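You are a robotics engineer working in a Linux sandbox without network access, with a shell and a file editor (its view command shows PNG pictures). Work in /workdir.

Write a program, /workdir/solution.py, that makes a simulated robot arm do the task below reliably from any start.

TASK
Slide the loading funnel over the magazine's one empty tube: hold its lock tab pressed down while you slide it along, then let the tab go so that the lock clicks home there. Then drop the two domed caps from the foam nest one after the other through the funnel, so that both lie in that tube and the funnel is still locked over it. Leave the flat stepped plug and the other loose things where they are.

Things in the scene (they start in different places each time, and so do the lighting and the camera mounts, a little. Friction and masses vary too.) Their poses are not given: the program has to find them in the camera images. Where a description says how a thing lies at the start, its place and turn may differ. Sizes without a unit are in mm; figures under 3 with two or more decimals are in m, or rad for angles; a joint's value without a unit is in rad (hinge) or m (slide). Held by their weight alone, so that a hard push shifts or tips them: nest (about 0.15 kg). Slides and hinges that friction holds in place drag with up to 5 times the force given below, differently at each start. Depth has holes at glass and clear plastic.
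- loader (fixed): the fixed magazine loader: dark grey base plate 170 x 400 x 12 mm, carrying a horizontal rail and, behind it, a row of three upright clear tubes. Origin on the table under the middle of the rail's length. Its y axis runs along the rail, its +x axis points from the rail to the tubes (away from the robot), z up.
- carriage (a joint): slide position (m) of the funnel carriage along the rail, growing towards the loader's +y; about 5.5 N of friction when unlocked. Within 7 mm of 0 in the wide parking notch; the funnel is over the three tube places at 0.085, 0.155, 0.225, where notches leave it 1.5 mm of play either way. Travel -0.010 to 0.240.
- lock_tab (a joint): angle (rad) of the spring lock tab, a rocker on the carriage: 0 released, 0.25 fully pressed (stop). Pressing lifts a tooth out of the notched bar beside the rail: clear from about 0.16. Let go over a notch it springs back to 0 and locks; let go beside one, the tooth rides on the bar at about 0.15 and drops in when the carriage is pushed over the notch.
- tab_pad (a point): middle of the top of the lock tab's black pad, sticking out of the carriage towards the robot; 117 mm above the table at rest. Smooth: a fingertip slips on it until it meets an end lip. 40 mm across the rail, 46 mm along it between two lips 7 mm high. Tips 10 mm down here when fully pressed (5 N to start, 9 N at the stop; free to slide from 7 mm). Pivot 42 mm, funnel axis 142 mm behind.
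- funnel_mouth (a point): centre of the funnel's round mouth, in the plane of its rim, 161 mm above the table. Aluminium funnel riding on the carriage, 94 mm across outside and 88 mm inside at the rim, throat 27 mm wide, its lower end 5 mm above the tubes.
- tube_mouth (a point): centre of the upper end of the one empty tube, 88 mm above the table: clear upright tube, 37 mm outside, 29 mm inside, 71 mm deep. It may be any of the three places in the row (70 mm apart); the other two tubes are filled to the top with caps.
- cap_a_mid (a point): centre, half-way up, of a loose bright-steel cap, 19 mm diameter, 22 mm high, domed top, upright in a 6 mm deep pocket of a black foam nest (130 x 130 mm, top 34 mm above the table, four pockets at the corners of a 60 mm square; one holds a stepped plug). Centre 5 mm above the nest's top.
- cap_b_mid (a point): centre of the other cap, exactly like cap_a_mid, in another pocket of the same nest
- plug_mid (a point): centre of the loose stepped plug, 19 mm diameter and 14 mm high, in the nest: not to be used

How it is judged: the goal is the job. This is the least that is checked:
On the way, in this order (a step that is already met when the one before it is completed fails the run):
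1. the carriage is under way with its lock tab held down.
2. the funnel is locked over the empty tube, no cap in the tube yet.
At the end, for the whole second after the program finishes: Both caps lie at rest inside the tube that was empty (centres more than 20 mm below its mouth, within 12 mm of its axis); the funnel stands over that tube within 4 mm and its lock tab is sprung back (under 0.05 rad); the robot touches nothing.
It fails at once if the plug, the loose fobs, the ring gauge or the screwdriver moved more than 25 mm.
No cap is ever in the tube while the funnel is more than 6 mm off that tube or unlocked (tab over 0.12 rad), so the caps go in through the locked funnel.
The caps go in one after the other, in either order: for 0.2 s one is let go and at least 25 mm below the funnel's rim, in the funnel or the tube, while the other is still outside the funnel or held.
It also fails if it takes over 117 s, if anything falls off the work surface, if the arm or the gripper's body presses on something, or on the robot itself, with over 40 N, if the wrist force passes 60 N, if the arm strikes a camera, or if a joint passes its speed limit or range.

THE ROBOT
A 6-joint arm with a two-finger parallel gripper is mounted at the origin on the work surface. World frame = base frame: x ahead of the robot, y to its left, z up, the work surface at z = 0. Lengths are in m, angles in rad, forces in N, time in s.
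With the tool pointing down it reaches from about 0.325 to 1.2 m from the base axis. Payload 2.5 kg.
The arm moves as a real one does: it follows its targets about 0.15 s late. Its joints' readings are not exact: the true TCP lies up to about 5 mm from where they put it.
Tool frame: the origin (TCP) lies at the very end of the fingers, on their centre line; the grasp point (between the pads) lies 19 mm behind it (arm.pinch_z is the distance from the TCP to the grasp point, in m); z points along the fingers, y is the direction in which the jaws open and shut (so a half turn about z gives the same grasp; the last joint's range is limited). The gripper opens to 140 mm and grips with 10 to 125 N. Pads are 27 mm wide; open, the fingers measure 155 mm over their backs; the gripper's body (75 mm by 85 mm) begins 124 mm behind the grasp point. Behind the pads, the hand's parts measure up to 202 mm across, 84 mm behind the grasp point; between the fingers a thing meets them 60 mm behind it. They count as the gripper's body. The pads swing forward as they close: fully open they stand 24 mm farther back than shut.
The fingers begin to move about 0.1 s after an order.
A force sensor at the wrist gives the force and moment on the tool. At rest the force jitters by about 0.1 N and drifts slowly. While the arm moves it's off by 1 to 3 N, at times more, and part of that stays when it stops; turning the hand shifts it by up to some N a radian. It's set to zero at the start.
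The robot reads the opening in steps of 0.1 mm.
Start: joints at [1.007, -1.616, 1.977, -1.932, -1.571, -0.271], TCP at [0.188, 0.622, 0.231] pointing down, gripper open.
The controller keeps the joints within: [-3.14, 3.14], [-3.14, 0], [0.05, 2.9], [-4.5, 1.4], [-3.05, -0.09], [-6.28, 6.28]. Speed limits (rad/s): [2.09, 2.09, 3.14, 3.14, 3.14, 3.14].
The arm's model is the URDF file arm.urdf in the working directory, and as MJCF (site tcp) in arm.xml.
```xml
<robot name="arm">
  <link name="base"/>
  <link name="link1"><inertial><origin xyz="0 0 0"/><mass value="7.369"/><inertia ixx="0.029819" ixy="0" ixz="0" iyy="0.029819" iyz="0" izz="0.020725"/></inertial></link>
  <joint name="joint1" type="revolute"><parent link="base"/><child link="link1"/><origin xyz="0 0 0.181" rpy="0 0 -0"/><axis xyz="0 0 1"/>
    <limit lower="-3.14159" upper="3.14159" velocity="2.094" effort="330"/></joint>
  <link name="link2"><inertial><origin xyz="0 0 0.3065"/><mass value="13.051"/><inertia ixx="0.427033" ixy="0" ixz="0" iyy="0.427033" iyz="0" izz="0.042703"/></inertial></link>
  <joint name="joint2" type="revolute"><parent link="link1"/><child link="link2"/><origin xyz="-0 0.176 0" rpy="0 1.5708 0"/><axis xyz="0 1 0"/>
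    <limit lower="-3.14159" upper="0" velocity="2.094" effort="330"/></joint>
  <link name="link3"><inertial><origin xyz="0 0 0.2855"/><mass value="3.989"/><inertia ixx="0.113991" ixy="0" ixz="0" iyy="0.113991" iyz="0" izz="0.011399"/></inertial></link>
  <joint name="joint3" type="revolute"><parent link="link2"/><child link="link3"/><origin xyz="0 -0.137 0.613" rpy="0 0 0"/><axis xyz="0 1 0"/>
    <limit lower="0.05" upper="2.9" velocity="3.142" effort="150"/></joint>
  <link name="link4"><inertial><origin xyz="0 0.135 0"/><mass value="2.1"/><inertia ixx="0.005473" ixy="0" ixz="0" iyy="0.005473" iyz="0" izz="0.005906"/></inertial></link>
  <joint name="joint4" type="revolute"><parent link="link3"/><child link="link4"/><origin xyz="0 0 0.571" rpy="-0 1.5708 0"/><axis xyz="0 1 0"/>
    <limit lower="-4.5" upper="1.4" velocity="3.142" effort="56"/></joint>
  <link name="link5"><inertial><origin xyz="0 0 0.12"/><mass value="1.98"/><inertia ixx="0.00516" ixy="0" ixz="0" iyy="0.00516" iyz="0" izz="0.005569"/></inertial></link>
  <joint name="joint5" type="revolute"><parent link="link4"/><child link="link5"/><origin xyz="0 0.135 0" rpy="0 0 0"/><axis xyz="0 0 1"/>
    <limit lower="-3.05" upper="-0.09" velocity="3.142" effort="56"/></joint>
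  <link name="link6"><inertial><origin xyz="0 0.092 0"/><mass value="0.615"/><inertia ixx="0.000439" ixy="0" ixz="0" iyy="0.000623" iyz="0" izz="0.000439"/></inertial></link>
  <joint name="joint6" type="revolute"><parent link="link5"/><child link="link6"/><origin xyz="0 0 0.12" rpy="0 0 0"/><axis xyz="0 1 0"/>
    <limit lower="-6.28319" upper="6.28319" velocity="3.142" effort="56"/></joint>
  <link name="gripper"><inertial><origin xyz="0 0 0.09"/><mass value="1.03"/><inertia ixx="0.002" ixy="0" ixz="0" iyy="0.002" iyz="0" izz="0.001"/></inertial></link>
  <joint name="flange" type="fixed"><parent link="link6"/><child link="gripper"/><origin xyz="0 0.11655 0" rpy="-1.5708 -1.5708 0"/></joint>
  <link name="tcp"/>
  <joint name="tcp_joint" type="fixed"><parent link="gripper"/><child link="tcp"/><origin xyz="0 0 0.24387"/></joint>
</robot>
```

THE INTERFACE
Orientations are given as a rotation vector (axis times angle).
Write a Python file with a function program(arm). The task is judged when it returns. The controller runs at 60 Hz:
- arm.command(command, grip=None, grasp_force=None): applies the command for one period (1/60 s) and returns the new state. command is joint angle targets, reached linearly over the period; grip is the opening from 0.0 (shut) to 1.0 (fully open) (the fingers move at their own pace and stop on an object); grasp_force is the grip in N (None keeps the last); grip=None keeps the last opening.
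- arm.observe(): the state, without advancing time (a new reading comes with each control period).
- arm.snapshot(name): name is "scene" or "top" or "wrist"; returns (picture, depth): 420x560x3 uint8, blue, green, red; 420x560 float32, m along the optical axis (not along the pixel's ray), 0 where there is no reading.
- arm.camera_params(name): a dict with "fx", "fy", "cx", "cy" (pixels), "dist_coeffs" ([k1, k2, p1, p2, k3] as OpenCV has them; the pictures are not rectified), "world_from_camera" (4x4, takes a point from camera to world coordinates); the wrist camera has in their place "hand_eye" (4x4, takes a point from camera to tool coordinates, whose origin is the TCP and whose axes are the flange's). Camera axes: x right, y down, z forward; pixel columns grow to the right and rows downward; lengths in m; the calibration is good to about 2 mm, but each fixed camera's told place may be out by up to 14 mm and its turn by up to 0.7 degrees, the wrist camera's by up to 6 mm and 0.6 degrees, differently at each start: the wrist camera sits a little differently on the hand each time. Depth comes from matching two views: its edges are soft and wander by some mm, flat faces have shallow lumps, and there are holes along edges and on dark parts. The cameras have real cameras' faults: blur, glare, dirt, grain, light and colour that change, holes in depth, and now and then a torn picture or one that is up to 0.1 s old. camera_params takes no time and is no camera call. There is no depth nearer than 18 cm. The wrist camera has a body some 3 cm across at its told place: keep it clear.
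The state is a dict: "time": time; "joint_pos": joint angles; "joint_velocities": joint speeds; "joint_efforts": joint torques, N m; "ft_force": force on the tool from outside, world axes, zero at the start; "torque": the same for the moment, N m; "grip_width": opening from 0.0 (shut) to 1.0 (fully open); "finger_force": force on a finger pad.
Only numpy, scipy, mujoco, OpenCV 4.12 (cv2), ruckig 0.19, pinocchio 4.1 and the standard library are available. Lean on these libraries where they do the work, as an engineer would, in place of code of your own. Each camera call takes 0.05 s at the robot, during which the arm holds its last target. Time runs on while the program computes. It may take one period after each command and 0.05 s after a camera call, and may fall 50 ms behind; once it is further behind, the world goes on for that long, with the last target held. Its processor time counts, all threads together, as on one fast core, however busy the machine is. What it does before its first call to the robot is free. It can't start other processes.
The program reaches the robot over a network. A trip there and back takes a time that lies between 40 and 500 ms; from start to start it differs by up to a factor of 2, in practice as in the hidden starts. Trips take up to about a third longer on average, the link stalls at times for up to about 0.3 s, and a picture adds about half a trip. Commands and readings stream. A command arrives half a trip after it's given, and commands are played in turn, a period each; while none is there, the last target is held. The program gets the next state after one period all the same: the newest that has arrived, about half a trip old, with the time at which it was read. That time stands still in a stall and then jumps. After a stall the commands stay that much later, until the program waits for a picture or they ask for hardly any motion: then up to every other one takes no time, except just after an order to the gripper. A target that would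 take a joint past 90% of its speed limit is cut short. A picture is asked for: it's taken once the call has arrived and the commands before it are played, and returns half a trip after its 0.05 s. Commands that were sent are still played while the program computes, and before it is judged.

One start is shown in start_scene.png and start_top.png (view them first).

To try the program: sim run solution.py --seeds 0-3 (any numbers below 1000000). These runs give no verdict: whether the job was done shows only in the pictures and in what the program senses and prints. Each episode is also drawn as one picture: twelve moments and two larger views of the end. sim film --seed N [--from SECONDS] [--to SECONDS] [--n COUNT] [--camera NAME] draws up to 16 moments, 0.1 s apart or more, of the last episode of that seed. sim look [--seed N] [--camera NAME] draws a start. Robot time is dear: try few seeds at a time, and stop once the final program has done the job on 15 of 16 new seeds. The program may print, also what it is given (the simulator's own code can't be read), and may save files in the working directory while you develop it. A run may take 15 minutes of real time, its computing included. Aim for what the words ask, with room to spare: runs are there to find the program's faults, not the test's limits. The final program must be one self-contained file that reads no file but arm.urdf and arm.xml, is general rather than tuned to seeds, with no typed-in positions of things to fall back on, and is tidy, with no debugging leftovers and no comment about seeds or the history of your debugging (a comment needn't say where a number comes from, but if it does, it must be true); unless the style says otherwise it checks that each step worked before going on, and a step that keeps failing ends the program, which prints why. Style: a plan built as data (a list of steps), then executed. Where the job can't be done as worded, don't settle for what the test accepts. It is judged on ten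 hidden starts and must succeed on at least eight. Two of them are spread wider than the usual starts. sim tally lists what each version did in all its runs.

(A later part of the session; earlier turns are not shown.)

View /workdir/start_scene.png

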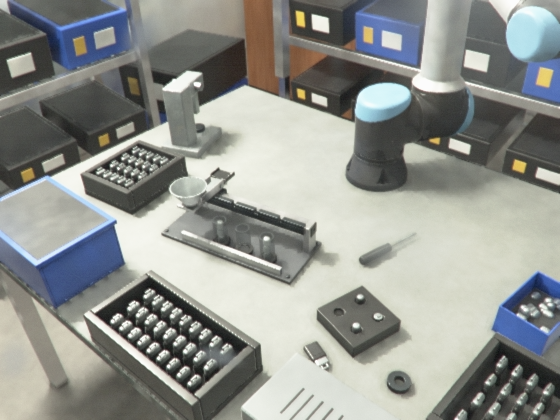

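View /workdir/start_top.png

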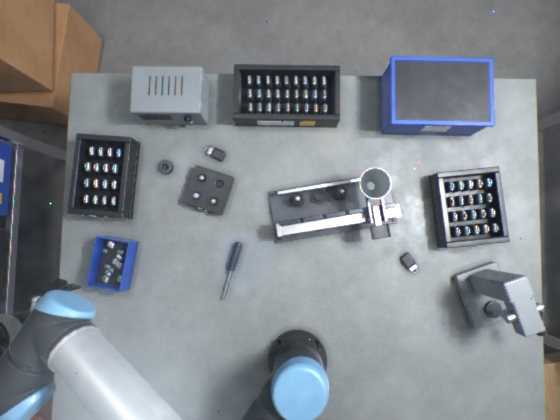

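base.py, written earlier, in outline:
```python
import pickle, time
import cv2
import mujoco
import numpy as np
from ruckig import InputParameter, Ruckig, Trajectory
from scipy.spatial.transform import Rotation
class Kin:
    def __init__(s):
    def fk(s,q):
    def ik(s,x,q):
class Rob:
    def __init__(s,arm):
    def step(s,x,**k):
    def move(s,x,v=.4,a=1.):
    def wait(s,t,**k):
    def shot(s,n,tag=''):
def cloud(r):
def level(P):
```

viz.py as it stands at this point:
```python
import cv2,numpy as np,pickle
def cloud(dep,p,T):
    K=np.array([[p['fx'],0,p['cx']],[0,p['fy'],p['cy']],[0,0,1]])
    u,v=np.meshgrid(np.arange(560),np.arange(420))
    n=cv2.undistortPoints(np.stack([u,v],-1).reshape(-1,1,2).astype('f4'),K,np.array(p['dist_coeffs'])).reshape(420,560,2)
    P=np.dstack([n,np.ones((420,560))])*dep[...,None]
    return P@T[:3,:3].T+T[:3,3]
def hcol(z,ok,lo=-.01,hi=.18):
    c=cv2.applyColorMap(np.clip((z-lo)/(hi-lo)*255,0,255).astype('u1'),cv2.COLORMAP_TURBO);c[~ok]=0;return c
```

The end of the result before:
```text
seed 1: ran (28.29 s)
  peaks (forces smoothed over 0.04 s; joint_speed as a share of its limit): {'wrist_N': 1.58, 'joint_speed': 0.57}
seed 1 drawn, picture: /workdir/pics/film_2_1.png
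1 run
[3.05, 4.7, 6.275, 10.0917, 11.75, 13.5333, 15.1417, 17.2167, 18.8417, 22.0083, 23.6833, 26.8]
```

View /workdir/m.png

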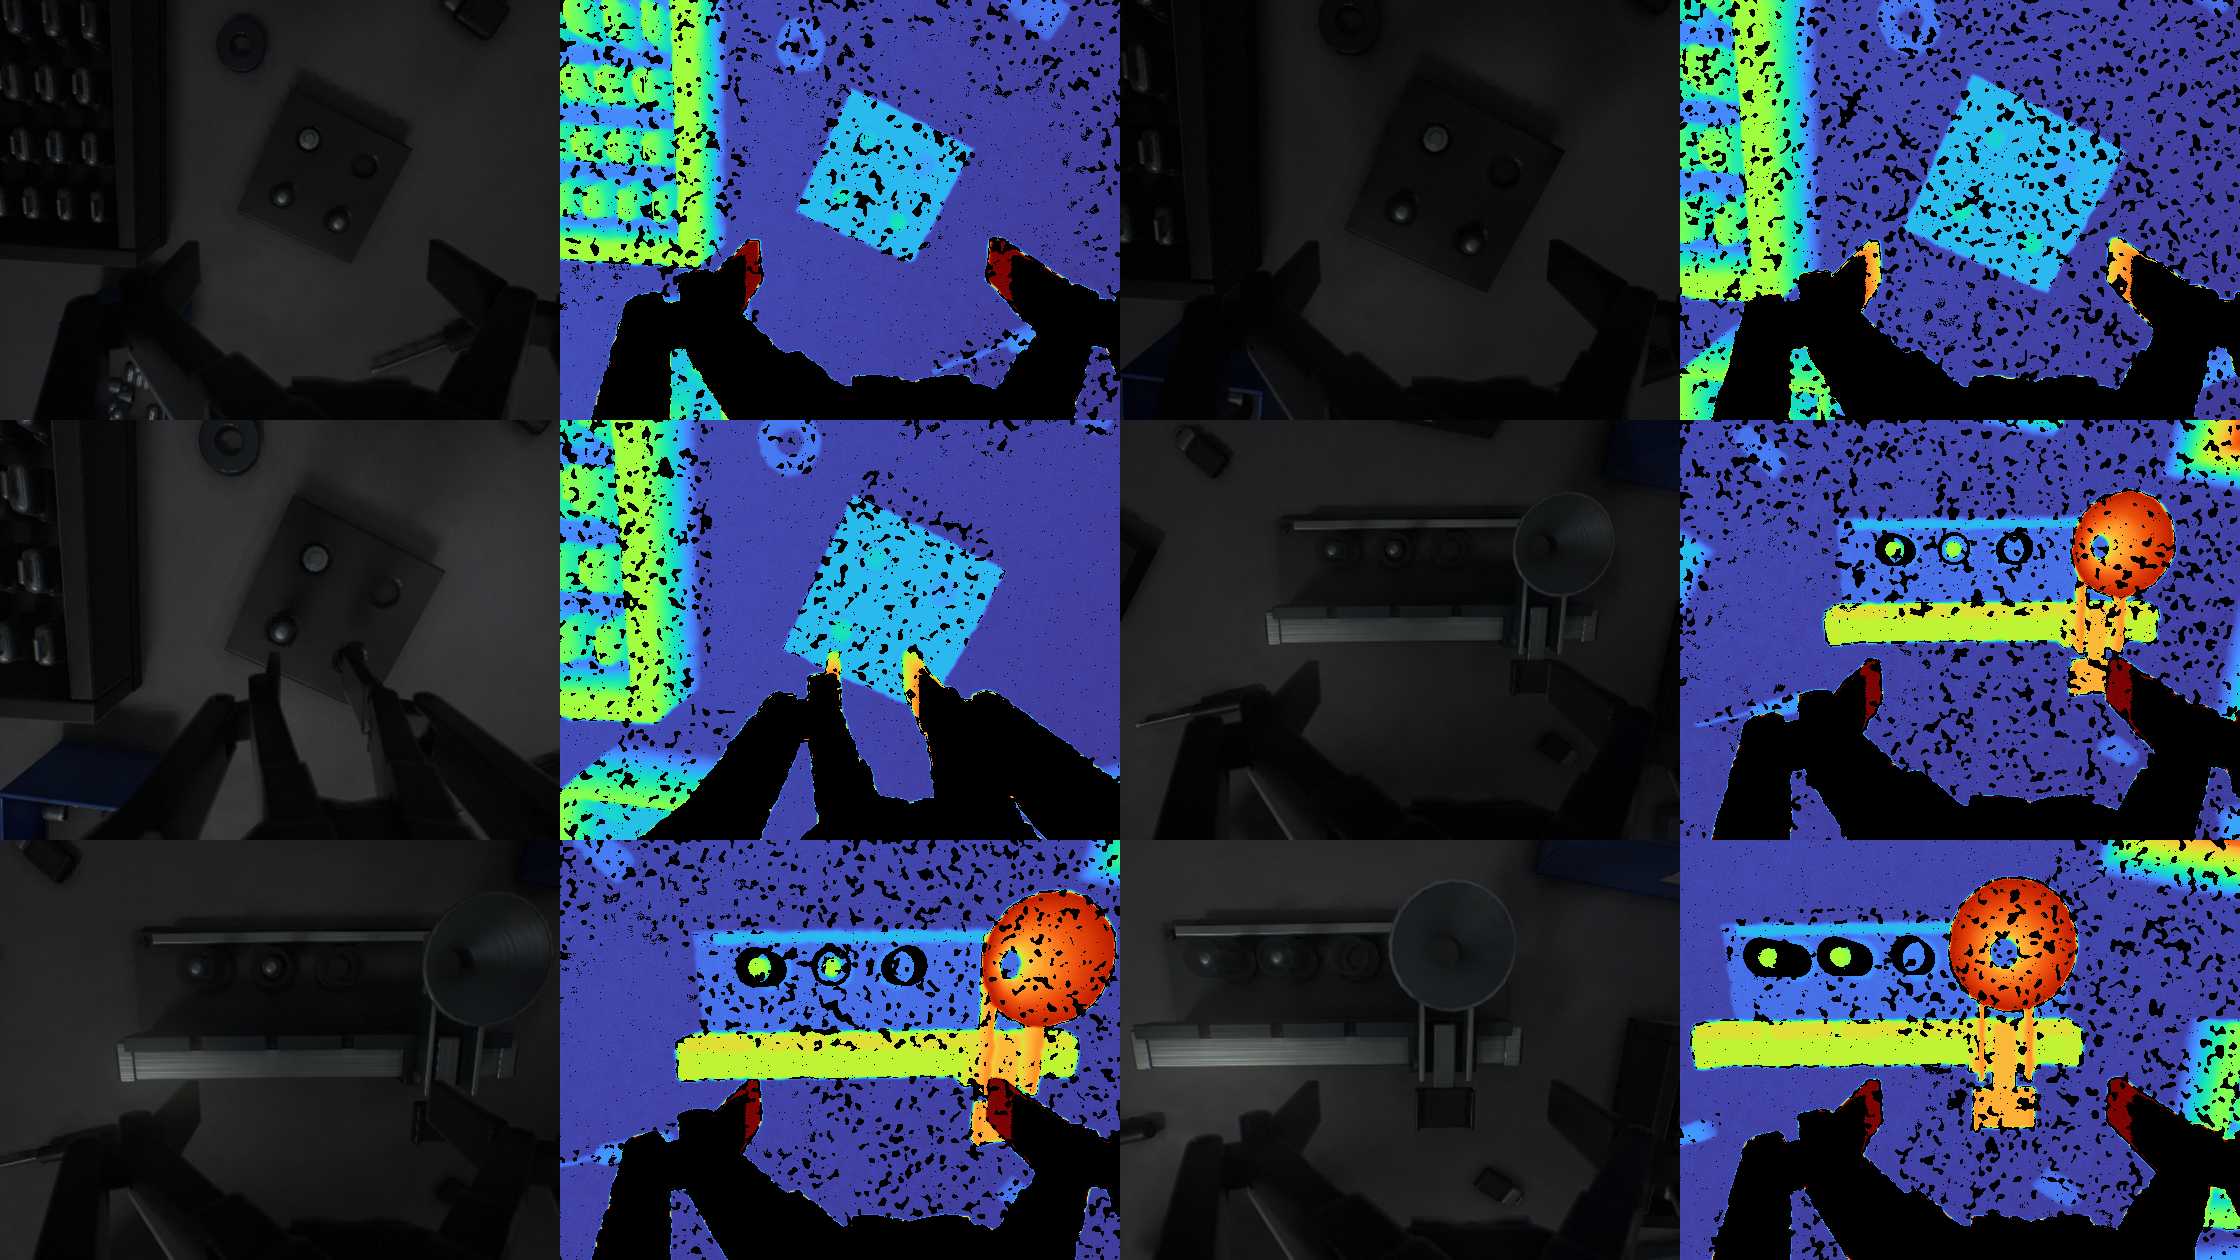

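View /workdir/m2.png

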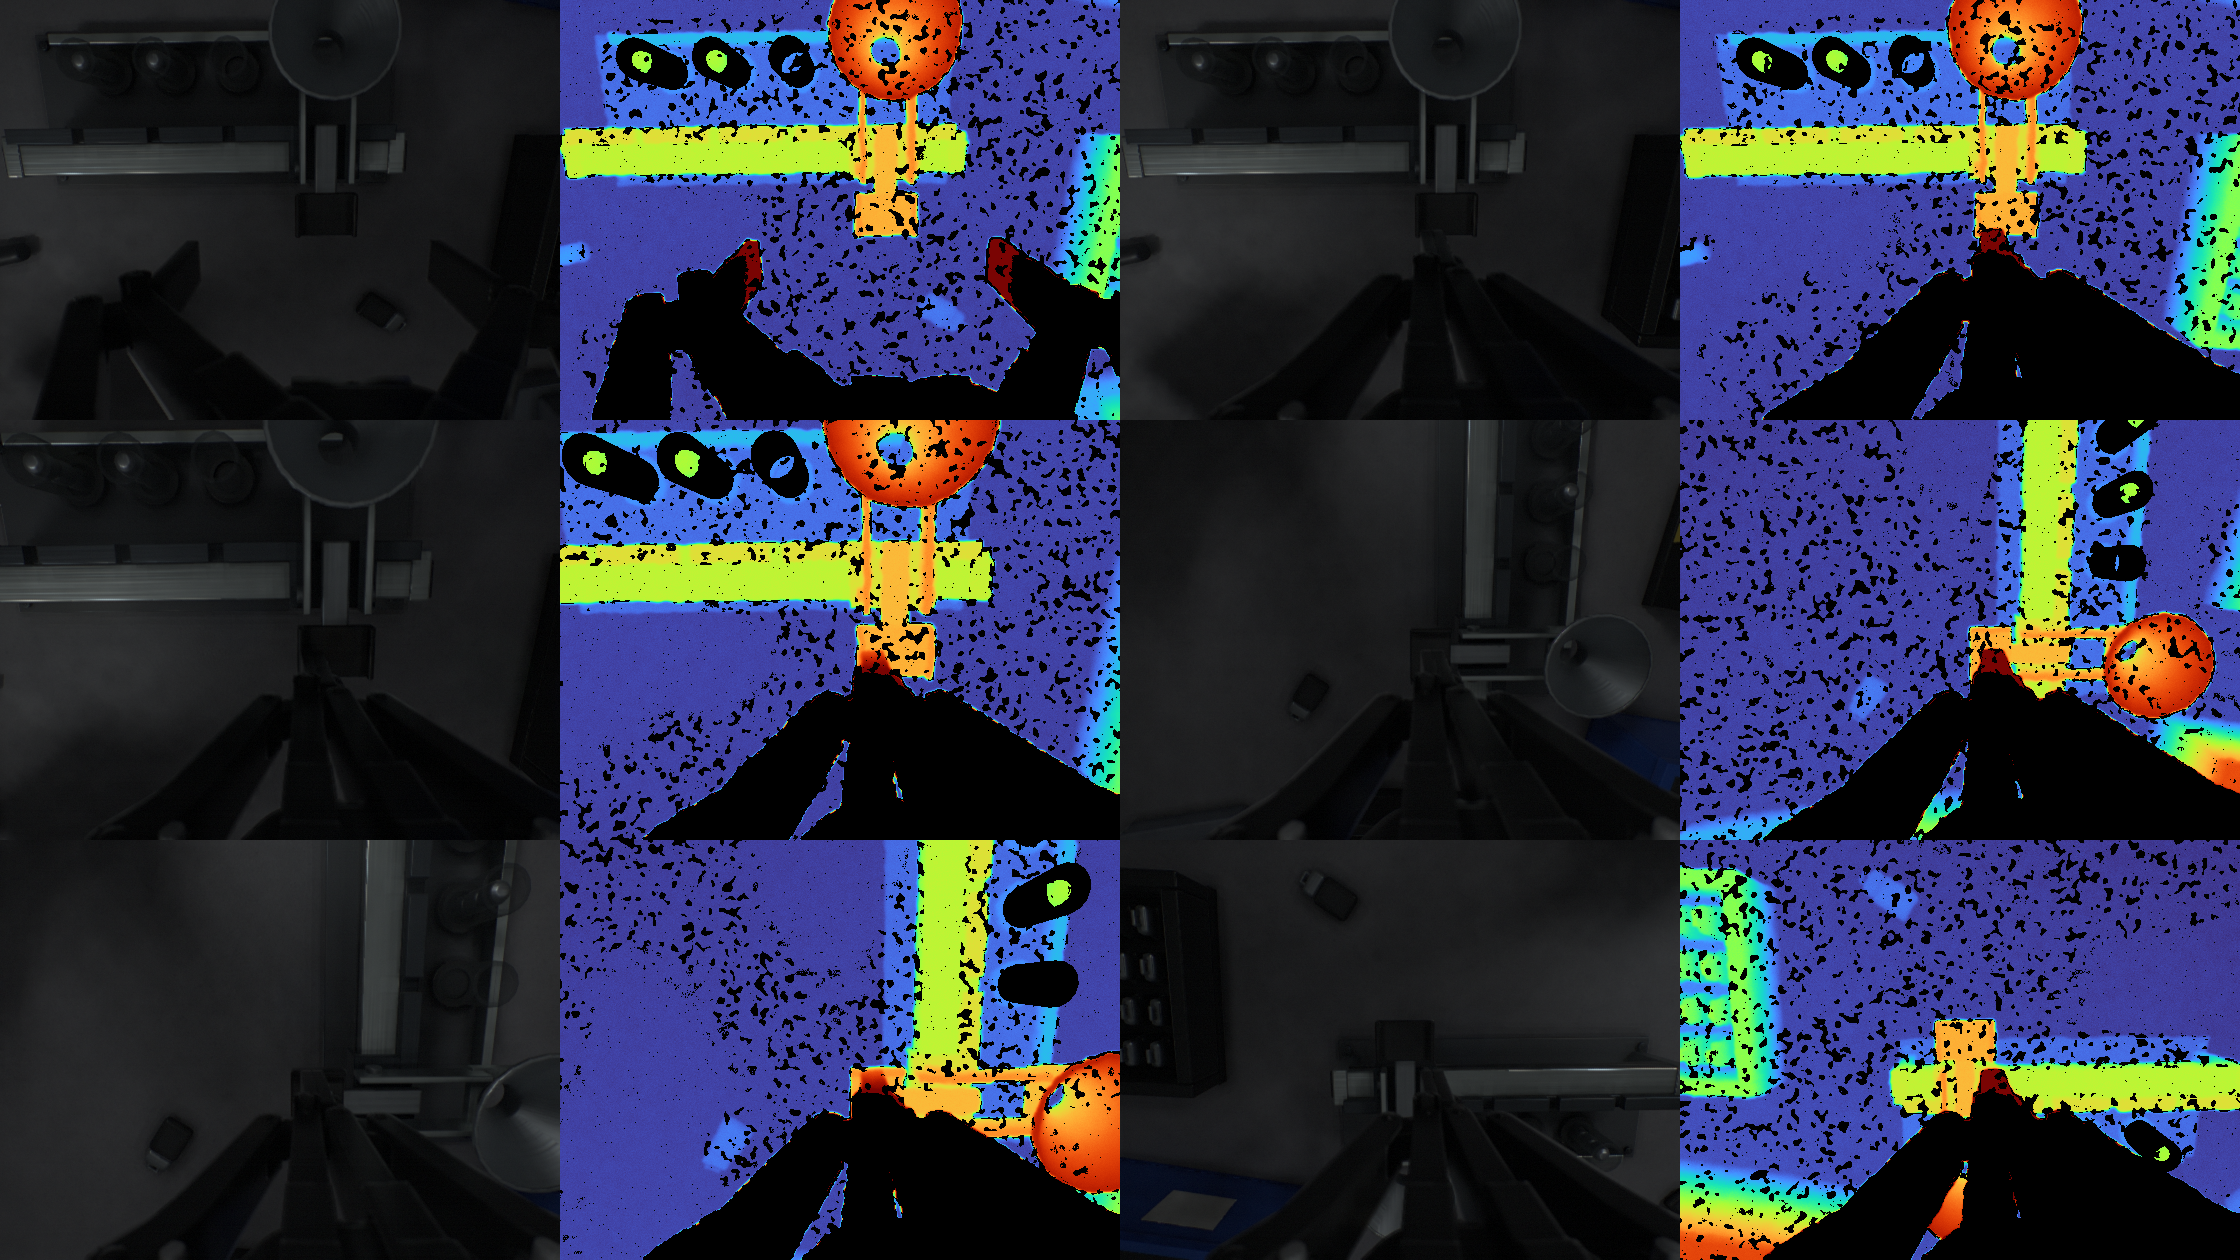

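```bash
cd /workdir; cat > v2.py <<'E'
from base import *
from viz import hcol
def proj(r,P):
    p=r['p'];Ti=np.linalg.inv(r['T']);Q=P@Ti[:3,:3].T+Ti[:3,3];x=Q[...,0]/Q[...,2];y=Q[...,1]/Q[...,2]
    k1,k2,p1,p2,k3=p['dist_coeffs'];r2=x*x+y*y;g=1+r2*(k1+r2*(k2+r2*k3))
    return (p['fx']*(x*g+2*p1*x*y+p2*(r2+2*x*x))+p['cx']).astype('f4'),(p['fy']*(y*g+p1*(r2+2*y*y)+2*p2*x*y)+p['cy']).astype('f4')
def ortho(r,o,a,xs,ys,z):
    X,Y=np.meshgrid(xs,ys,indexing='ij');c,s=np.cos(a),np.sin(a)
    u,v=proj(r,np.dstack([o[0]+c*X-s*Y,o[1]+s*X+c*Y,0*X+z]))
    Z=cloud(r)[...,2].astype('f4');Z[r['d']<=0]=-1
    return cv2.remap(r['im'],u,v,cv2.INTER_CUBIC),cv2.remap(Z,u,v,0,borderValue=-1)
def br(im): return np.clip(255*(im/np.percentile(im,99.5))**.8,0,255).astype('u1')
E
python -c "
from v2 import *
S,L=pickle.load(open('d/c1.pkl','rb'))
for s in S:
  P=cloud(s)[s['d']>0];P,c=level(P);print(np.round(c,4), round(c[2]+c[:2]@s['x'][:2],4), s['tool'][:3,3]-s['x'][:3])
F=np.array([.627,-.165]);a=np.radians(9.4)
xs=np.arange(.06,-.18,-.0005);ys=np.arange(.34,-.1,-.0005)
R=[]
for k,z in((3,.105),(5,.105),(5,.161)):
  im,Z=ortho(S[k],F,a,xs,ys,z);R.append(np.hstack([br(im),hcol(Z,Z>-1,.07,.17)]))
cv2.imwrite('m.png',np.vstack(R))
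xs=np.arange(.08,-.08,-.0003)
R=[]
for k in(0,1):
  im,Z=ortho(S[k],[.51,.408],0,xs,xs,.04);R.append(np.hstack([br(im),hcol(Z,Z>-1,.02,.055)]))
cv2.imwrite('m2.png',np.vstack(R))
"
```

View /workdir/m.png

View /workdir/m2.png

```text
[ 0.0013  0.0075 -0.0004] 0.0033 [-1.39221576e-05  1.93038529e-05  2.65947761e-05]
[ 0.0012  0.0077 -0.0005] 0.0033 [-1.54771730e-05  2.51439859e-05  9.86519085e-06]
[ 0.001   0.0077 -0.0003] 0.0033 [2.54821641e-05 2.25986786e-05 1.10635633e-05]
[0.0027 0.002  0.0019] 0.0032 [1.29207194e-05 1.41504809e-05 3.60036255e-05]
[0.0027 0.002  0.0019] 0.0031 [-4.32921634e-06  6.37189436e-06  4.77515325e-06]
[0.0024 0.0009 0.0021] 0.0032 [-1.93293235e-05 -9.84518768e-06 -2.14621846e-05]
[0.0023 0.0006 0.0021] 0.0031 [ 6.50048130e-06 -2.20722009e-05  1.92741757e-05]
[0.0024 0.0007 0.0021] 0.0031 [ 4.15633685e-06 -1.85324812e-06  6.01871184e-06]
[0.0032 0.0011 0.0018] 0.0032 [ 2.77978396e-05 -2.66985459e-05  2.21857677e-05]
[ 0.0035 -0.0052  0.0004] 0.0031 [-1.23315554e-05  2.39316717e-05 -5.70026042e-05]
[ 0.0037 -0.0054  0.0003] 0.0031 [ 8.40954227e-06 -1.67694507e-06  1.79116602e-05]
[ 0.0095 -0.0039 -0.0025] 0.0031 [1.04969749e-05 2.15363250e-05 1.36728234e-05]
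```

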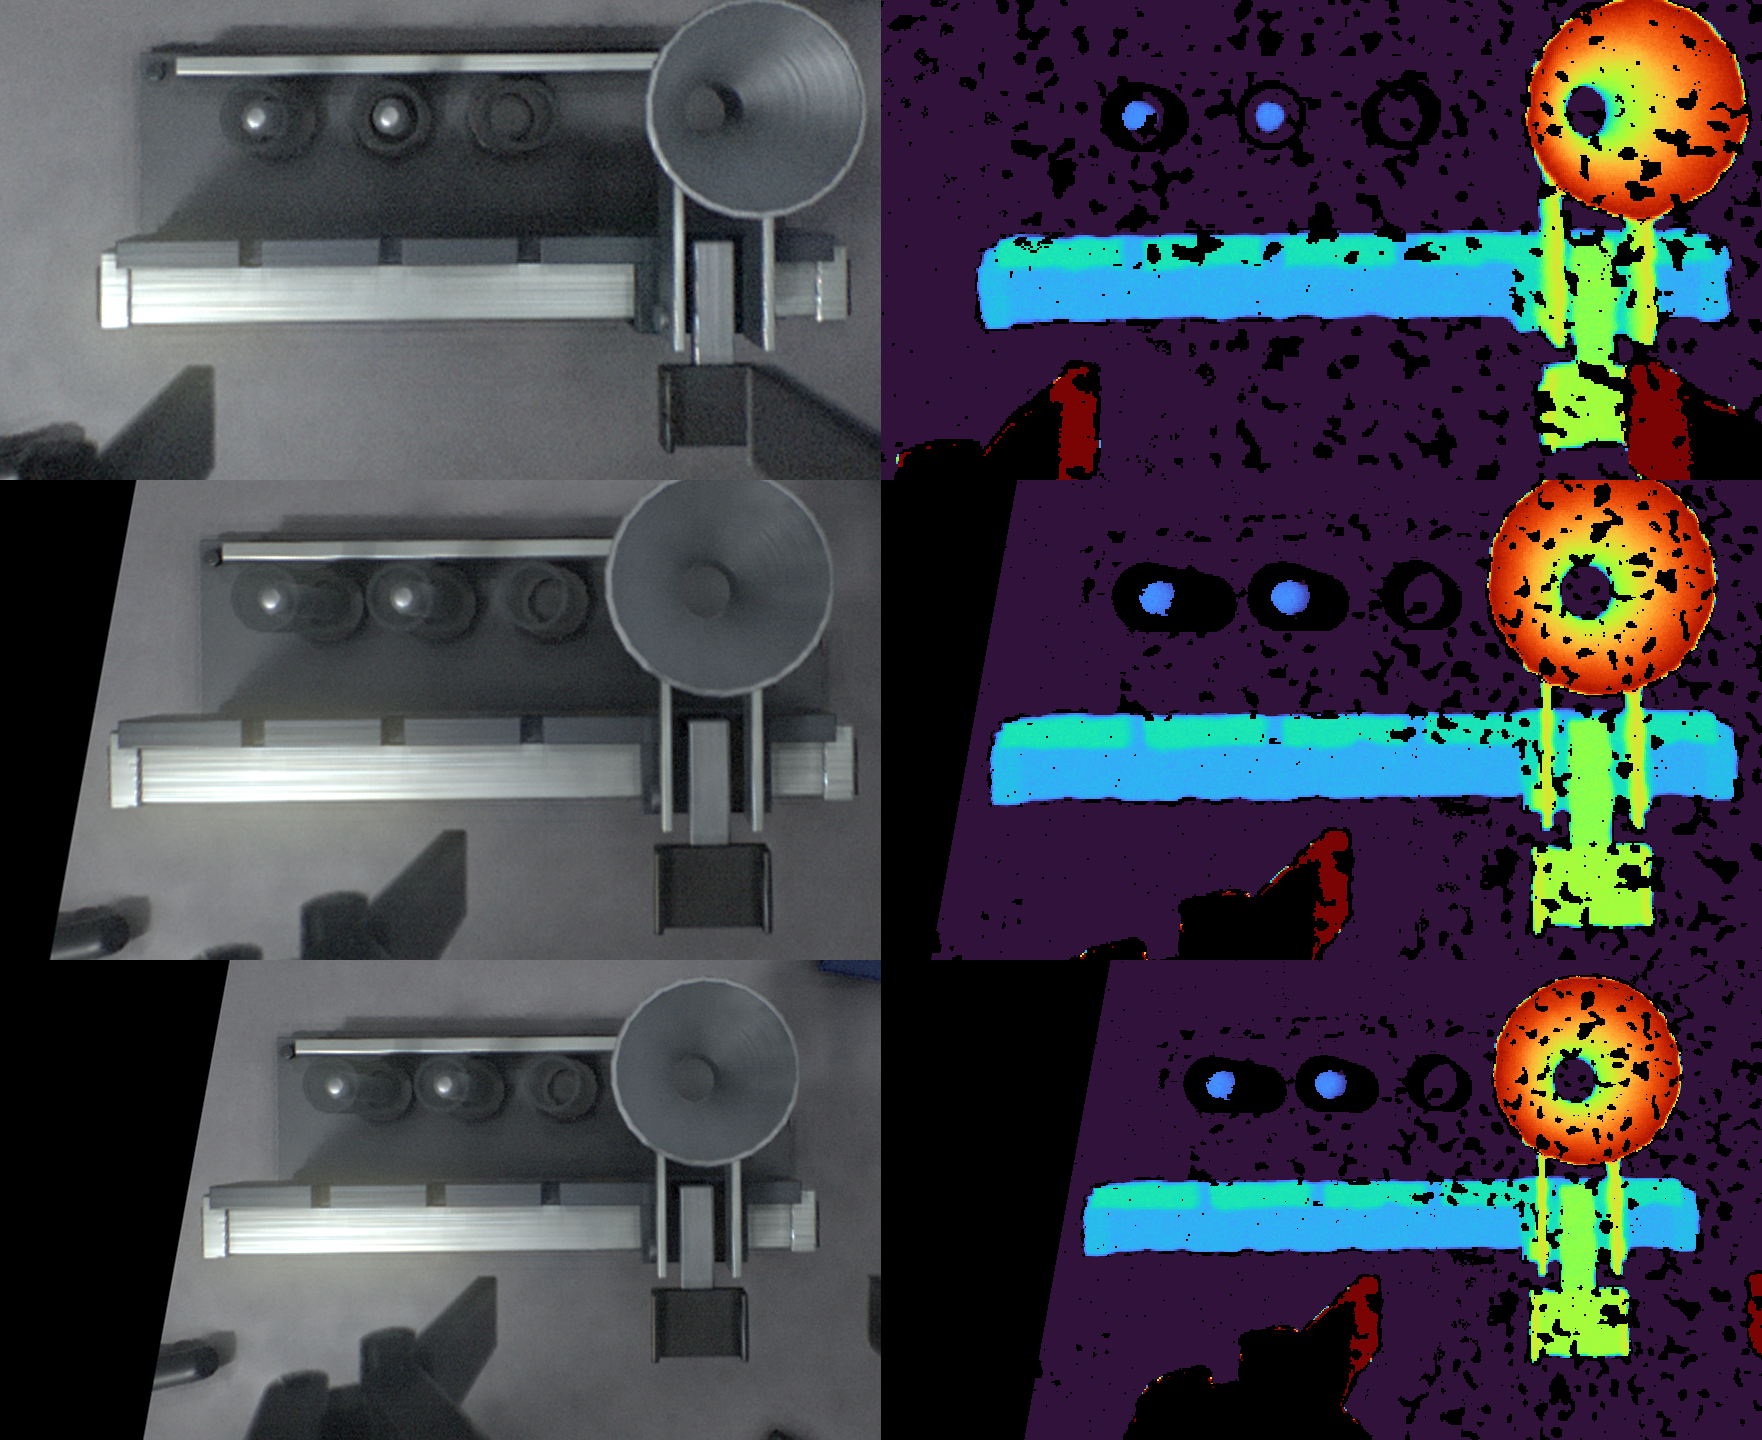

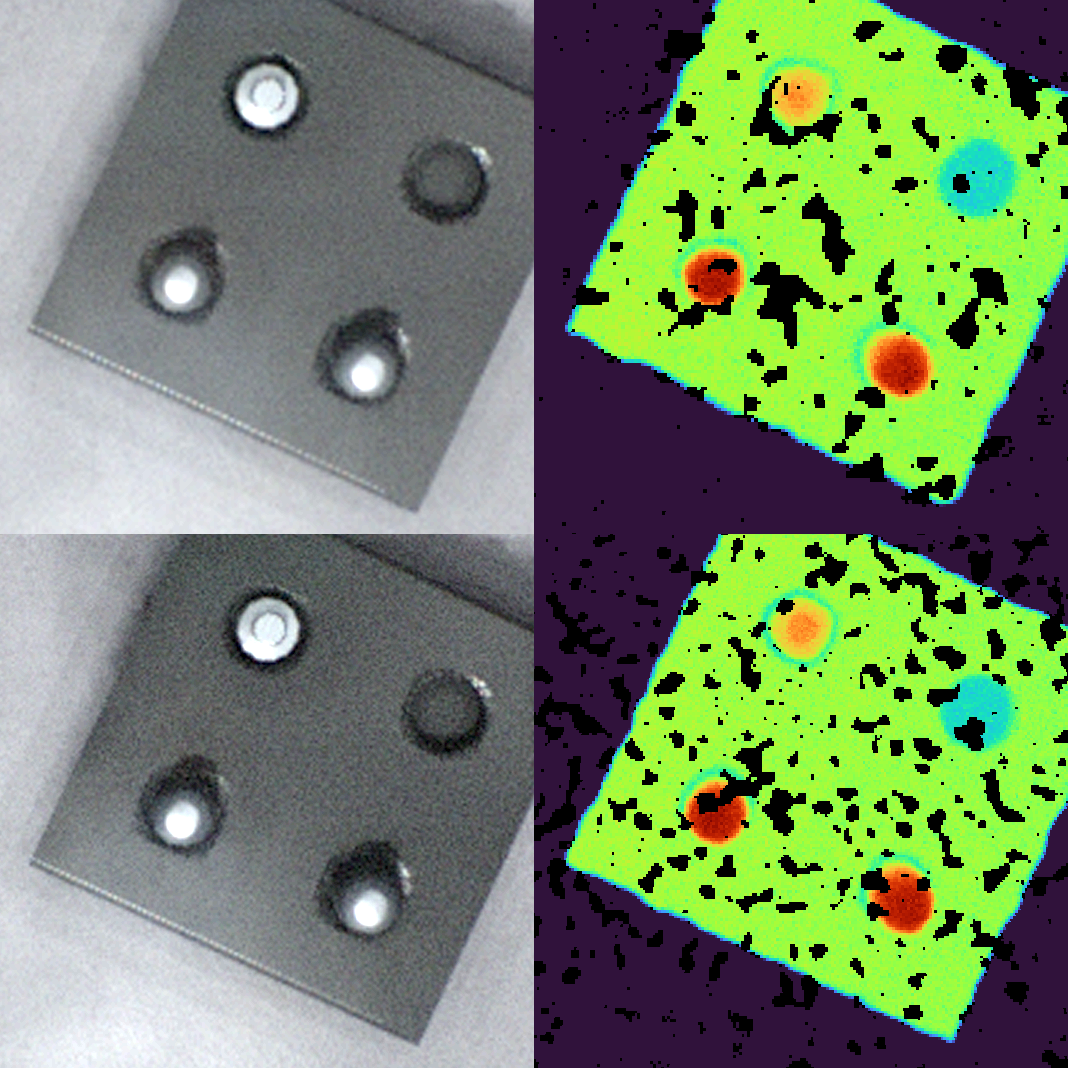

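```bash
cd /workdir; cat > v3.py <<'E'
from v2 import *
from scipy.optimize import least_squares
np.set_printoptions(precision=2,suppress=True,linewidth=200)
S,L=pickle.load(open('d/c1.pkl','rb'))
def lev(s):
    P=cloud(s)[s['d']>0];_,c=level(P);n=np.array([-c[0],-c[1],1]);n/=np.linalg.norm(n)
    R=Rotation.from_rotvec(np.cross(n,[0,0,1])).as_matrix();C=s['T'][:3,3]
    P=(P-C)@R.T+C;P[:,2]-=c[2]+c[:2]@C[:2];return P
for k in(3,4,5,6,9):
    P=lev(S[k]);c=np.array([.636,-.16])
    for it in range(3):
        r=np.linalg.norm(P[:,:2]-c,axis=1);Q=P[(r<.04)&(r>.02)&(P[:,2]>.11)&(P[:,2]<.17)]
        f=least_squares(lambda p:p[2]+p[3]*np.linalg.norm(Q[:,:2]-p[:2],axis=1)-Q[:,2],[*c,.11,1],loss='soft_l1',f_scale=.001);c=f.x[:2]
    print(k,f.x*1000,np.std(f.fun)*1000)
    if k in(3,5):
        print([(i,round(1000*np.median(P[(r>i/1000)&(r<i/1000+.002),2]),1)) for i in range(0,52,2)])
        a=np.radians(10.2);X=(P[:,:2]-c)@[np.cos(a),np.sin(a)];Y=(P[:,:2]-c)@[-np.sin(a),np.cos(a)];Z=P[:,2]
        med=lambda m: round(1000*float(np.median(Z[m])),1) if m.any() else None
        print('across',[(i,med((abs(X-i/1000)<.001)&(Y>.1)&(Y<.14))) for i in range(-116,-54,2)])
        print('tab',[(i,med((abs(X-i/1000)<.001)&(abs(Y)<.005))) for i in range(-170,-50,4)])
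        print('pad',[(i,med((abs(Y-i/1000)<.001)&(abs(X+.142)<.01))) for i in range(-30,32,2)])
        print('bar',[(i,med((abs(Y-i/1000)<.001)&(abs(X+.069)<.004))) for i in range(-80,310,2)])
        print('tubes',[(i,med((abs(Y-i/1000)<.001)&(abs(X)<.003))) for i in range(60,250,2)])
for k in (0,1):
  P=lev(S[k])
  for c in([.505,.434],[.48,.379]):
    for it in range(3):
        r=np.linalg.norm(P[:,:2]-c,axis=1);c=P[(r<.015)&(P[:,2]>.04),:2].mean(0)
    print(c*1000,[(i,round(1000*np.median(P[(r>i/1000)&(r<i/1000+.001),2]),1)) for i in range(0,18)])
E
python v3.py 2>&1 | sed 's/np.float64//g'
```

```text
numpy/_core/fromnumeric.py:3860: RuntimeWarning: Mean of empty slice.
  return _methods._mean(a, axis=axis, dtype=dtype,
numpy/_core/_methods.py:144: RuntimeWarning: invalid value encountered in scalar divide
  ret = ret.dtype.type(ret / rcount)
3 [ 632.38 -176.91   95.1  1452.54] 2.5071802597562027
[(0, (nan)), (2, (nan)), (4, (78.0)), (6, (13.9)), (8, (13.0)), (10, (12.6)), (12, (106.6)), (14, (114.8)), (16, (118.9)), (18, (122.0)), (20, (125.0)), (22, (127.8)), (24, (130.5)), (26, (133.5)), (28, (136.7)), (30, (140.0)), (32, (142.7)), (34, (145.5)), (36, (148.1)), (38, (151.1)), (40, (154.3)), (42, (157.2)), (44, (158.1)), (46, (29.9)), (48, (12.4)), (50, (12.4))]
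across [(-116, 47.0), (-114, 50.6), (-112, 58.2), (-110, 69.1), (-108, 71.5), (-106, 80.0), (-104, 86.3), (-102, 88.9), (-100, 90.0), (-98, 89.8), (-96, 89.9), (-94, 90.1), (-92, 90.0), (-90, 90.0), (-88, 90.4), (-86, 90.3), (-84, 90.3), (-82, 90.4), (-80, 91.0), (-78, 93.4), (-76, 96.4), (-74, 99.2), (-72, 100.2), (-70, 100.4), (-68, 100.2), (-66, 99.7), (-64, 98.8), (-62, 83.5), (-60, 11.5), (-58, 11.8), (-56, 12.0)]
tab [(-170, -0.3), (-166, 0.6), (-162, 0.1), (-158, 71.5), (-154, 116.2), (-150, 116.0), (-146, 116.5), (-142, 116.2), (-138, 117.3), (-134, 116.7), (-130, 100.8), (-126, 116.8), (-122, 115.2), (-118, 113.9), (-114, 113.7), (-110, 114.0), (-106, 113.9), (-102, 114.2), (-98, 114.0), (-94, 114.2), (-90, 114.3), (-86, 114.3), (-82, 114.5), (-78, 114.7), (-74, 113.7), (-70, 113.9), (-66, 113.0), (-62, 84.9), (-58, 13.2), (-54, 12.0)]
pad [(-30, None), (-28, 276.5), (-26, 72.5), (-24, 286.3), (-22, 5.8), (-20, 14.9), (-18, 6.4), (-16, 7.1), (-14, 5.6), (-12, 1.0), (-10, 2.5), (-8, 116.5), (-6, 116.3), (-4, 116.3), (-2, 116.3), (0, 116.9), (2, 116.8), (4, 116.6), (6, 116.9), (8, 117.0), (10, 117.2), (12, 116.3), (14, 116.5), (16, 117.0), (18, 116.8), (20, 116.5), (22, 117.9), (24, 103.3), (26, 106.6), (28, 120.0), (30, -0.1)]
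bar [(-80, 24.6), (-78, 17.2), (-76, 89.5), (-74, 45.1), (-72, 80.0), (-70, 38.6), (-68, 68.8), (-66, 95.4), (-64, 96.4), (-62, 97.9), (-60, 99.8), (-58, 100.1), (-56, 99.9), (-54, 100.1), (-52, 100.4), (-50, 99.2), (-48, 26.6), (-46, 13.9), (-44, 26.3), (-42, 34.8), (-40, 100.9), (-38, 100.4), (-36, 102.4), (-34, 31.6), (-32, 106.6), (-30, 24.3), (-28, 26.5), (-26, 116.1), (-24, 121.2), (-22, 122.6), (-20, 124.0), (-18, 125.6), (-16, 116.7), (-14, 102.3), (-12, 106.1), (-10, 107.9), (-8, 112.6), (-6, 113.8), (-4, 114.0), (-2, 113.6), (0, 113.6), (2, 113.1), (4, 113.7), (6, 113.0), (8, 113.2), (10, 108.6), (12, 110.3), (14, 18.3), (16, 24.3), (18, 36.7), (20, 19.0), (22, 123.6), (24, 119.4), (26, 103.3), (28, 99.5), (30, 99.9), (32, 99.7), (34, 100.0), (36, 100.1), (38, 100.2), (40, 99.9), (42, 99.7), (44, 99.4), (46, 99.1), (48, 99.6), (50, 99.7), (52, 100.0), (54, 284.8), (56, 293.8), (58, 299.0), (60, 99.5), (62, 99.8), (64, 100.2), (66, 100.0), (68, 99.6), (70, 99.7), (72, 99.3), (74, 99.9), (76, 98.9), (78, 99.9), (80, 23.0), (82, 43.0), (84, 89.9), (86, 90.6), (88, 90.3), (90, 90.0), (92, 90.2), (94, 92.7), (96, 96.6), (98, 99.7), (100, 99.8), (102, 100.1), (104, 99.8), (106, 99.2), (108, 99.7), (110, 100.0), (112, 100.2), (114, 100.2), (116, 100.5), (118, 62.3), (120, 99.9), (122, 100.3), (124, 100.5), (126, 100.1), (128, 100.6), (130, 100.3), (132, 99.7), (134, 100.0), (136, 99.7), (138, 99.7), (140, 99.9), (142, 99.7), (144, 99.6), (146, 99.8), (148, 99.9), (150, 99.4), (152, 94.2), (154, 89.7), (156, 33.7), (158, 62.0), (160, 32.7), (162, 90.9), (164, 96.0), (166, 99.1), (168, 100.0), (170, 99.8), (172, 99.2), (174, 99.5), (176, 99.6), (178, 99.4), (180, 99.5), (182, 99.6), (184, 99.4), (186, 99.2), (188, 99.5), (190, 99.0), (192, 14.8), (194, 18.3), (196, 16.3), (198, 303.1), (200, 300.5), (202, 291.6), (204, 280.0), (206, 100.7), (208, 100.4), (210, 100.2), (212, 100.1), (214, 100.1), (216, 25.3), (218, 23.9), (220, 25.4), (222, 96.9), (224, 93.1), (226,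 90.0), (228, 90.4), (230, 90.1), (232, 89.5), (234, 92.8), (236, 98.2), (238, 99.2), (240, 99.5), (242, 99.8), (244, 100.3), (246, 100.2), (248, 99.7), (250, 100.3), (252, 99.8), (254, 99.8), (256, 99.7), (258, 99.6), (260, 99.8), (262, 100.2), (264, 99.7), (266, 99.5), (268, 99.5), (270, 100.1), (272, 99.9), (274, 100.1), (276, 100.1), (278, 100.6), (280, 100.4), (282, 100.3), (284, 100.3), (286, 100.2), (288, 100.2), (290, 100.3), (292, 99.8), (294, 100.0), (296, 97.2), (298, 95.5), (300, 93.0), (302, 92.2), (304, 91.5), (306, 79.2), (308, 86.2)]
tubes [(60, None), (62, None), (64, None), (66, None), (68, None), (70, 21.8), (72, 18.5), (74, 18.1), (76, 18.6), (78, 17.5), (80, 17.0), (82, 17.1), (84, 17.9), (86, 17.6), (88, 16.7), (90, 16.1), (92, 18.0), (94, 17.7), (96, None), (98, None), (100, None), (102, None), (104, None), (106, 22.9), (108, 21.7), (110, 15.4), (112, 13.1), (114, 10.9), (116, 11.4), (118, 11.2), (120, 11.6), (122, 11.6), (124, 12.2), (126, 11.7), (128, 11.2), (130, 11.4), (132, 12.2), (134, 13.3), (136, 17.7), (138, 21.3), (140, None), (142, None), (144, 18.6), (146, 18.3), (148, 21.3), (150, 66.5), (152, 79.9), (154, 83.3), (156, 83.7), (158, 84.0), (160, 84.3), (162, 84.4), (164, 82.6), (166, 78.2), (168, 66.0), (170, 42.4), (172, 25.2), (174, 20.3), (176, 21.6), (178, None), (180, None), (182, 11.8), (184, 12.3), (186, 11.6), (188, 10.6), (190, 12.1), (192, 11.7), (194, 11.8), (196, 11.7), (198, 11.6), (200, 11.6), (202, 11.9), (204, 12.7), (206, 18.8), (208, 22.2), (210, 20.9), (212, None), (214, None), (216, None), (218, 61.5), (220, 65.0), (222, 80.4), (224, 83.7), (226, 84.3), (228, 84.8), (230, 84.4), (232, 84.2), (234, 83.0), (236, 82.2), (238, None), (240, None), (242, None), (244, None), (246, None), (248, None)]
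4 [ 632.53 -176.79   94.62 1465.72] 3.2675341387420267
5 [ 632.68 -176.84   94.49 1476.85] 1.0841611597303433
[(0, (12.0)), (2, (12.4)), (4, (12.6)), (6, (12.4)), (8, (12.1)), (10, (12.2)), (12, (100.4)), (14, (113.6)), (16, (119.3)), (18, (122.5)), (20, (125.3)), (22, (128.2)), (24, (131.4)), (26, (134.5)), (28, (137.4)), (30, (140.3)), (32, (143.2)), (34, (146.2)), (36, (149.3)), (38, (152.1)), (40, (155.0)), (42, (158.0)), (44, (159.6)), (46, (154.5)), (48, (147.2)), (50, (132.2))]
across [(-116, 49.9), (-114, 57.5), (-112, 60.5), (-110, 65.6), (-108, 77.2), (-106, 81.0), (-104, 88.2), (-102, 90.1), (-100, 90.3), (-98, 90.4), (-96, 90.3), (-94, 90.5), (-92, 90.4), (-90, 90.3), (-88, 90.4), (-86, 90.1), (-84, 90.1), (-82, 90.2), (-80, 90.5), (-78, 92.0), (-76, 96.0), (-74, 99.3), (-72, 99.9), (-70, 99.7), (-68, 99.9), (-66, 99.3), (-64, 98.9), (-62, 85.3), (-60, 12.1), (-58, 12.3), (-56, 12.4)]
tab [(-170, 95.9), (-166, None), (-162, 112.4), (-158, 116.7), (-154, 117.0), (-150, 117.0), (-146, 117.4), (-142, 117.7), (-138, 117.3), (-134, 117.2), (-130, 116.9), (-126, 117.1), (-122, 114.4), (-118, 113.9), (-114, 114.0), (-110, 113.9), (-106, 113.8), (-102, 114.2), (-98, 114.3), (-94, 114.3), (-90, 114.0), (-86, 113.8), (-82, 114.2), (-78, 114.4), (-74, 114.5), (-70, 113.8), (-66, 113.5), (-62, 83.1), (-58, 27.1), (-54, None)]
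pad [(-30, 3.5), (-28, 22.0), (-26, 121.0), (-24, 123.2), (-22, 119.2), (-20, 117.4), (-18, 117.0), (-16, 117.1), (-14, 116.7), (-12, 117.0), (-10, 116.8), (-8, 117.1), (-6, 117.3), (-4, 117.3), (-2, 117.4), (0, 117.1), (2, 117.3), (4, 117.3), (6, 117.1), (8, 116.8), (10, 117.0), (12, 117.2), (14, 116.8), (16, 116.8), (18, 117.2), (20, 116.7), (22, 117.4), (24, 120.0), (26, 123.3), (28, 117.6), (30, 5.4)]
bar [(-80, 12.2), (-78, 17.9), (-76, 14.7), (-74, 40.2), (-72, 90.7), (-70, 89.2), (-68, 61.9), (-66, 93.4), (-64, 97.9), (-62, 99.5), (-60, 99.4), (-58, 99.6), (-56, 99.9), (-54, 100.1), (-52, 100.1), (-50, 100.1), (-48, 99.5), (-46, 99.9), (-44, 100.1), (-42, 100.2), (-40, 100.3), (-38, 100.4), (-36, 100.1), (-34, 100.3), (-32, 100.2), (-30, 101.6), (-28, 65.2), (-26, 21.2), (-24, 117.8), (-22, 123.7), (-20, 125.2), (-18, 118.6), (-16, 102.2), (-14, 99.8), (-12, 100.2), (-10, 105.1), (-8, 111.9), (-6, 113.9), (-4, 114.0), (-2, 113.9), (0, 113.5), (2, 113.6), (4, 113.9), (6, 114.4), (8, 114.0), (10, 105.3), (12, 93.7), (14, 96.6), (16, 99.8), (18, 109.8), (20, 120.3), (22, 124.7), (24, 109.1), (26, 99.9), (28, 100.3), (30, 99.7), (32, 99.9), (34, 99.7), (36, 99.8), (38, 99.6), (40, 100.1), (42, 99.8), (44, 99.8), (46, 100.0), (48, 99.7), (50, 99.8), (52, 99.1), (54, 100.0), (56, 99.8), (58, 99.7), (60, 99.5), (62, 99.6), (64, 99.4), (66, 99.6), (68, 99.4), (70, 99.0), (72, 99.8), (74, 99.1), (76, 99.5), (78, 99.2), (80, 99.7), (82, 97.0), (84, 91.1), (86, 90.0), (88, 89.5), (90, 88.9), (92, 91.9), (94, 99.0), (96, 100.0), (98, 100.3), (100, 99.8), (102, 99.9), (104, 100.3), (106, 99.7), (108, 99.8), (110, 99.5), (112, 99.1), (114, 99.2), (116, 99.3), (118, 99.9), (120, 99.8), (122, 100.0), (124, 99.4), (126, 99.4), (128, 99.6), (130, 99.5), (132, 99.5), (134, 99.7), (136, 100.0), (138, 99.7), (140, 99.5), (142, 99.9), (144, 99.7), (146, 100.1), (148, 99.8), (150, 99.5), (152, 98.8), (154, 96.3), (156, 92.7), (158, 91.3), (160, 89.8), (162, 90.2), (164, 96.1), (166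, 99.9), (168, 100.1), (170, 100.0), (172, 100.1), (174, 100.3), (176, 99.8), (178, 100.0), (180, 100.0), (182, 99.8), (184, 100.0), (186, 99.3), (188, 100.0), (190, 99.9), (192, 100.2), (194, 99.7), (196, 99.9), (198, 100.0), (200, 100.3), (202, 99.7), (204, 100.2), (206, 100.4), (208, 100.3), (210, 100.2), (212, 100.2), (214, 100.3), (216, 100.0), (218, 100.0), (220, 99.8), (222, 99.0), (224, 97.3), (226, 95.0), (228, 92.0), (230, 90.4), (232, 91.6), (234, 98.0), (236, 100.0), (238, 99.9), (240, 99.7), (242, 99.3), (244, 99.8), (246, 100.2), (248, 100.4), (250, 100.3), (252, 100.2), (254, 100.3), (256, 100.0), (258, 100.0), (260, 100.1), (262, 100.0), (264, 100.2), (266, 100.3), (268, 100.2), (270, 100.3), (272, 99.9), (274, 100.1), (276, 100.2), (278, 100.3), (280, 100.2), (282, 100.3), (284, 100.1), (286, 99.8), (288, 100.4), (290, 100.1), (292, 99.9), (294, 99.0), (296, 97.8), (298, 96.0), (300, 93.9), (302, 92.3), (304, 90.9), (306, None), (308, 84.6)]
tubes [(60, 12.5), (62, 12.7), (64, 17.5), (66, 21.3), (68, 22.4), (70, 21.3), (72, None), (74, None), (76, None), (78, None), (80, None), (82, 18.2), (84, 17.1), (86, 16.9), (88, 17.2), (90, 18.5), (92, 16.9), (94, 17.4), (96, 18.2), (98, 18.2), (100, 17.7), (102, 17.9), (104, 20.1), (106, 21.0), (108, None), (110, None), (112, None), (114, None), (116, None), (118, None), (120, None), (122, 11.2), (124, None), (126, None), (128, None), (130, 11.1), (132, 11.5), (134, 13.7), (136, 21.7), (138, 22.3), (140, 21.4), (142, None), (144, None), (146, None), (148, 72.9), (150, 77.8), (152, 81.7), (154, 83.7), (156, 84.5), (158, 84.5), (160, 84.0), (162, 83.8), (164, 83.0), (166, None), (168, None), (170, None), (172, None), (174, None), (176, None), (178, None), (180, None), (182, None), (184, None), (186, None), (188, None), (190, None), (192, None), (194, None), (196, None), (198, None), (200, None), (202, None), (204, 18.4), (206, 19.6), (208, 22.0), (210, 21.6), (212, None), (214, None), (216, None), (218, 80.3), (220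, 80.9), (222, 82.3), (224, 83.5), (226, 84.8), (228, 85.1), (230, 84.4), (232, 84.1), (234, 82.9), (236, None), (238, None), (240, None), (242, None), (244, None), (246, None), (248, None)]
6 [ 632.9  -176.94   94.16 1478.73] 1.125422058466562
9 [ 631.01 -182.24   93.41 1495.35] 5.6658715067538195
[507.8 431.8] [(0, (49.2)), (1, (49.0)), (2, (49.5)), (3, (49.4)), (4, (48.7)), (5, (47.9)), (6, (46.4)), (7, (42.8)), (8, (38.8)), (9, (34.4)), (10, (32.2)), (11, (32.3)), (12, (33.4)), (13, (33.6)), (14, (33.8)), (15, (34.1)), (16, (34.2)), (17, (34.1))]
[482.34 377.24] [(0, (49.5)), (1, (49.3)), (2, (49.6)), (3, (49.1)), (4, (48.7)), (5, (47.7)), (6, (46.3)), (7, (42.4)), (8, (37.0)), (9, (32.9)), (10, (32.7)), (11, (32.3)), (12, (33.5)), (13, (33.8)), (14, (34.0)), (15, (34.1)), (16, (34.0)), (17, (33.9))]
[507.04 431.1 ] [(0, (49.7)), (1, (49.9)), (2, (49.5)), (3, (49.3)), (4, (48.6)), (5, (48.4)), (6, (47.1)), (7, (45.2)), (8, (41.4)), (9, (33.8)), (10, (30.8)), (11, (32.4)), (12, (33.3)), (13, (33.8)), (14, (34.0)), (15, (34.0)), (16, (33.8)), (17, (34.1))]
[482.63 377.04] [(0, (49.7)), (1, (49.8)), (2, (49.8)), (3, (49.2)), (4, (49.1)), (5, (48.5)), (6, (47.4)), (7, (44.0)), (8, (37.5)), (9, (31.8)), (10, (32.0)), (11, (33.3)), (12, (34.0)), (13, (34.0)), (14, (34.2)), (15, (34.1)), (16, (34.1)), (17, (34.1))]
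```

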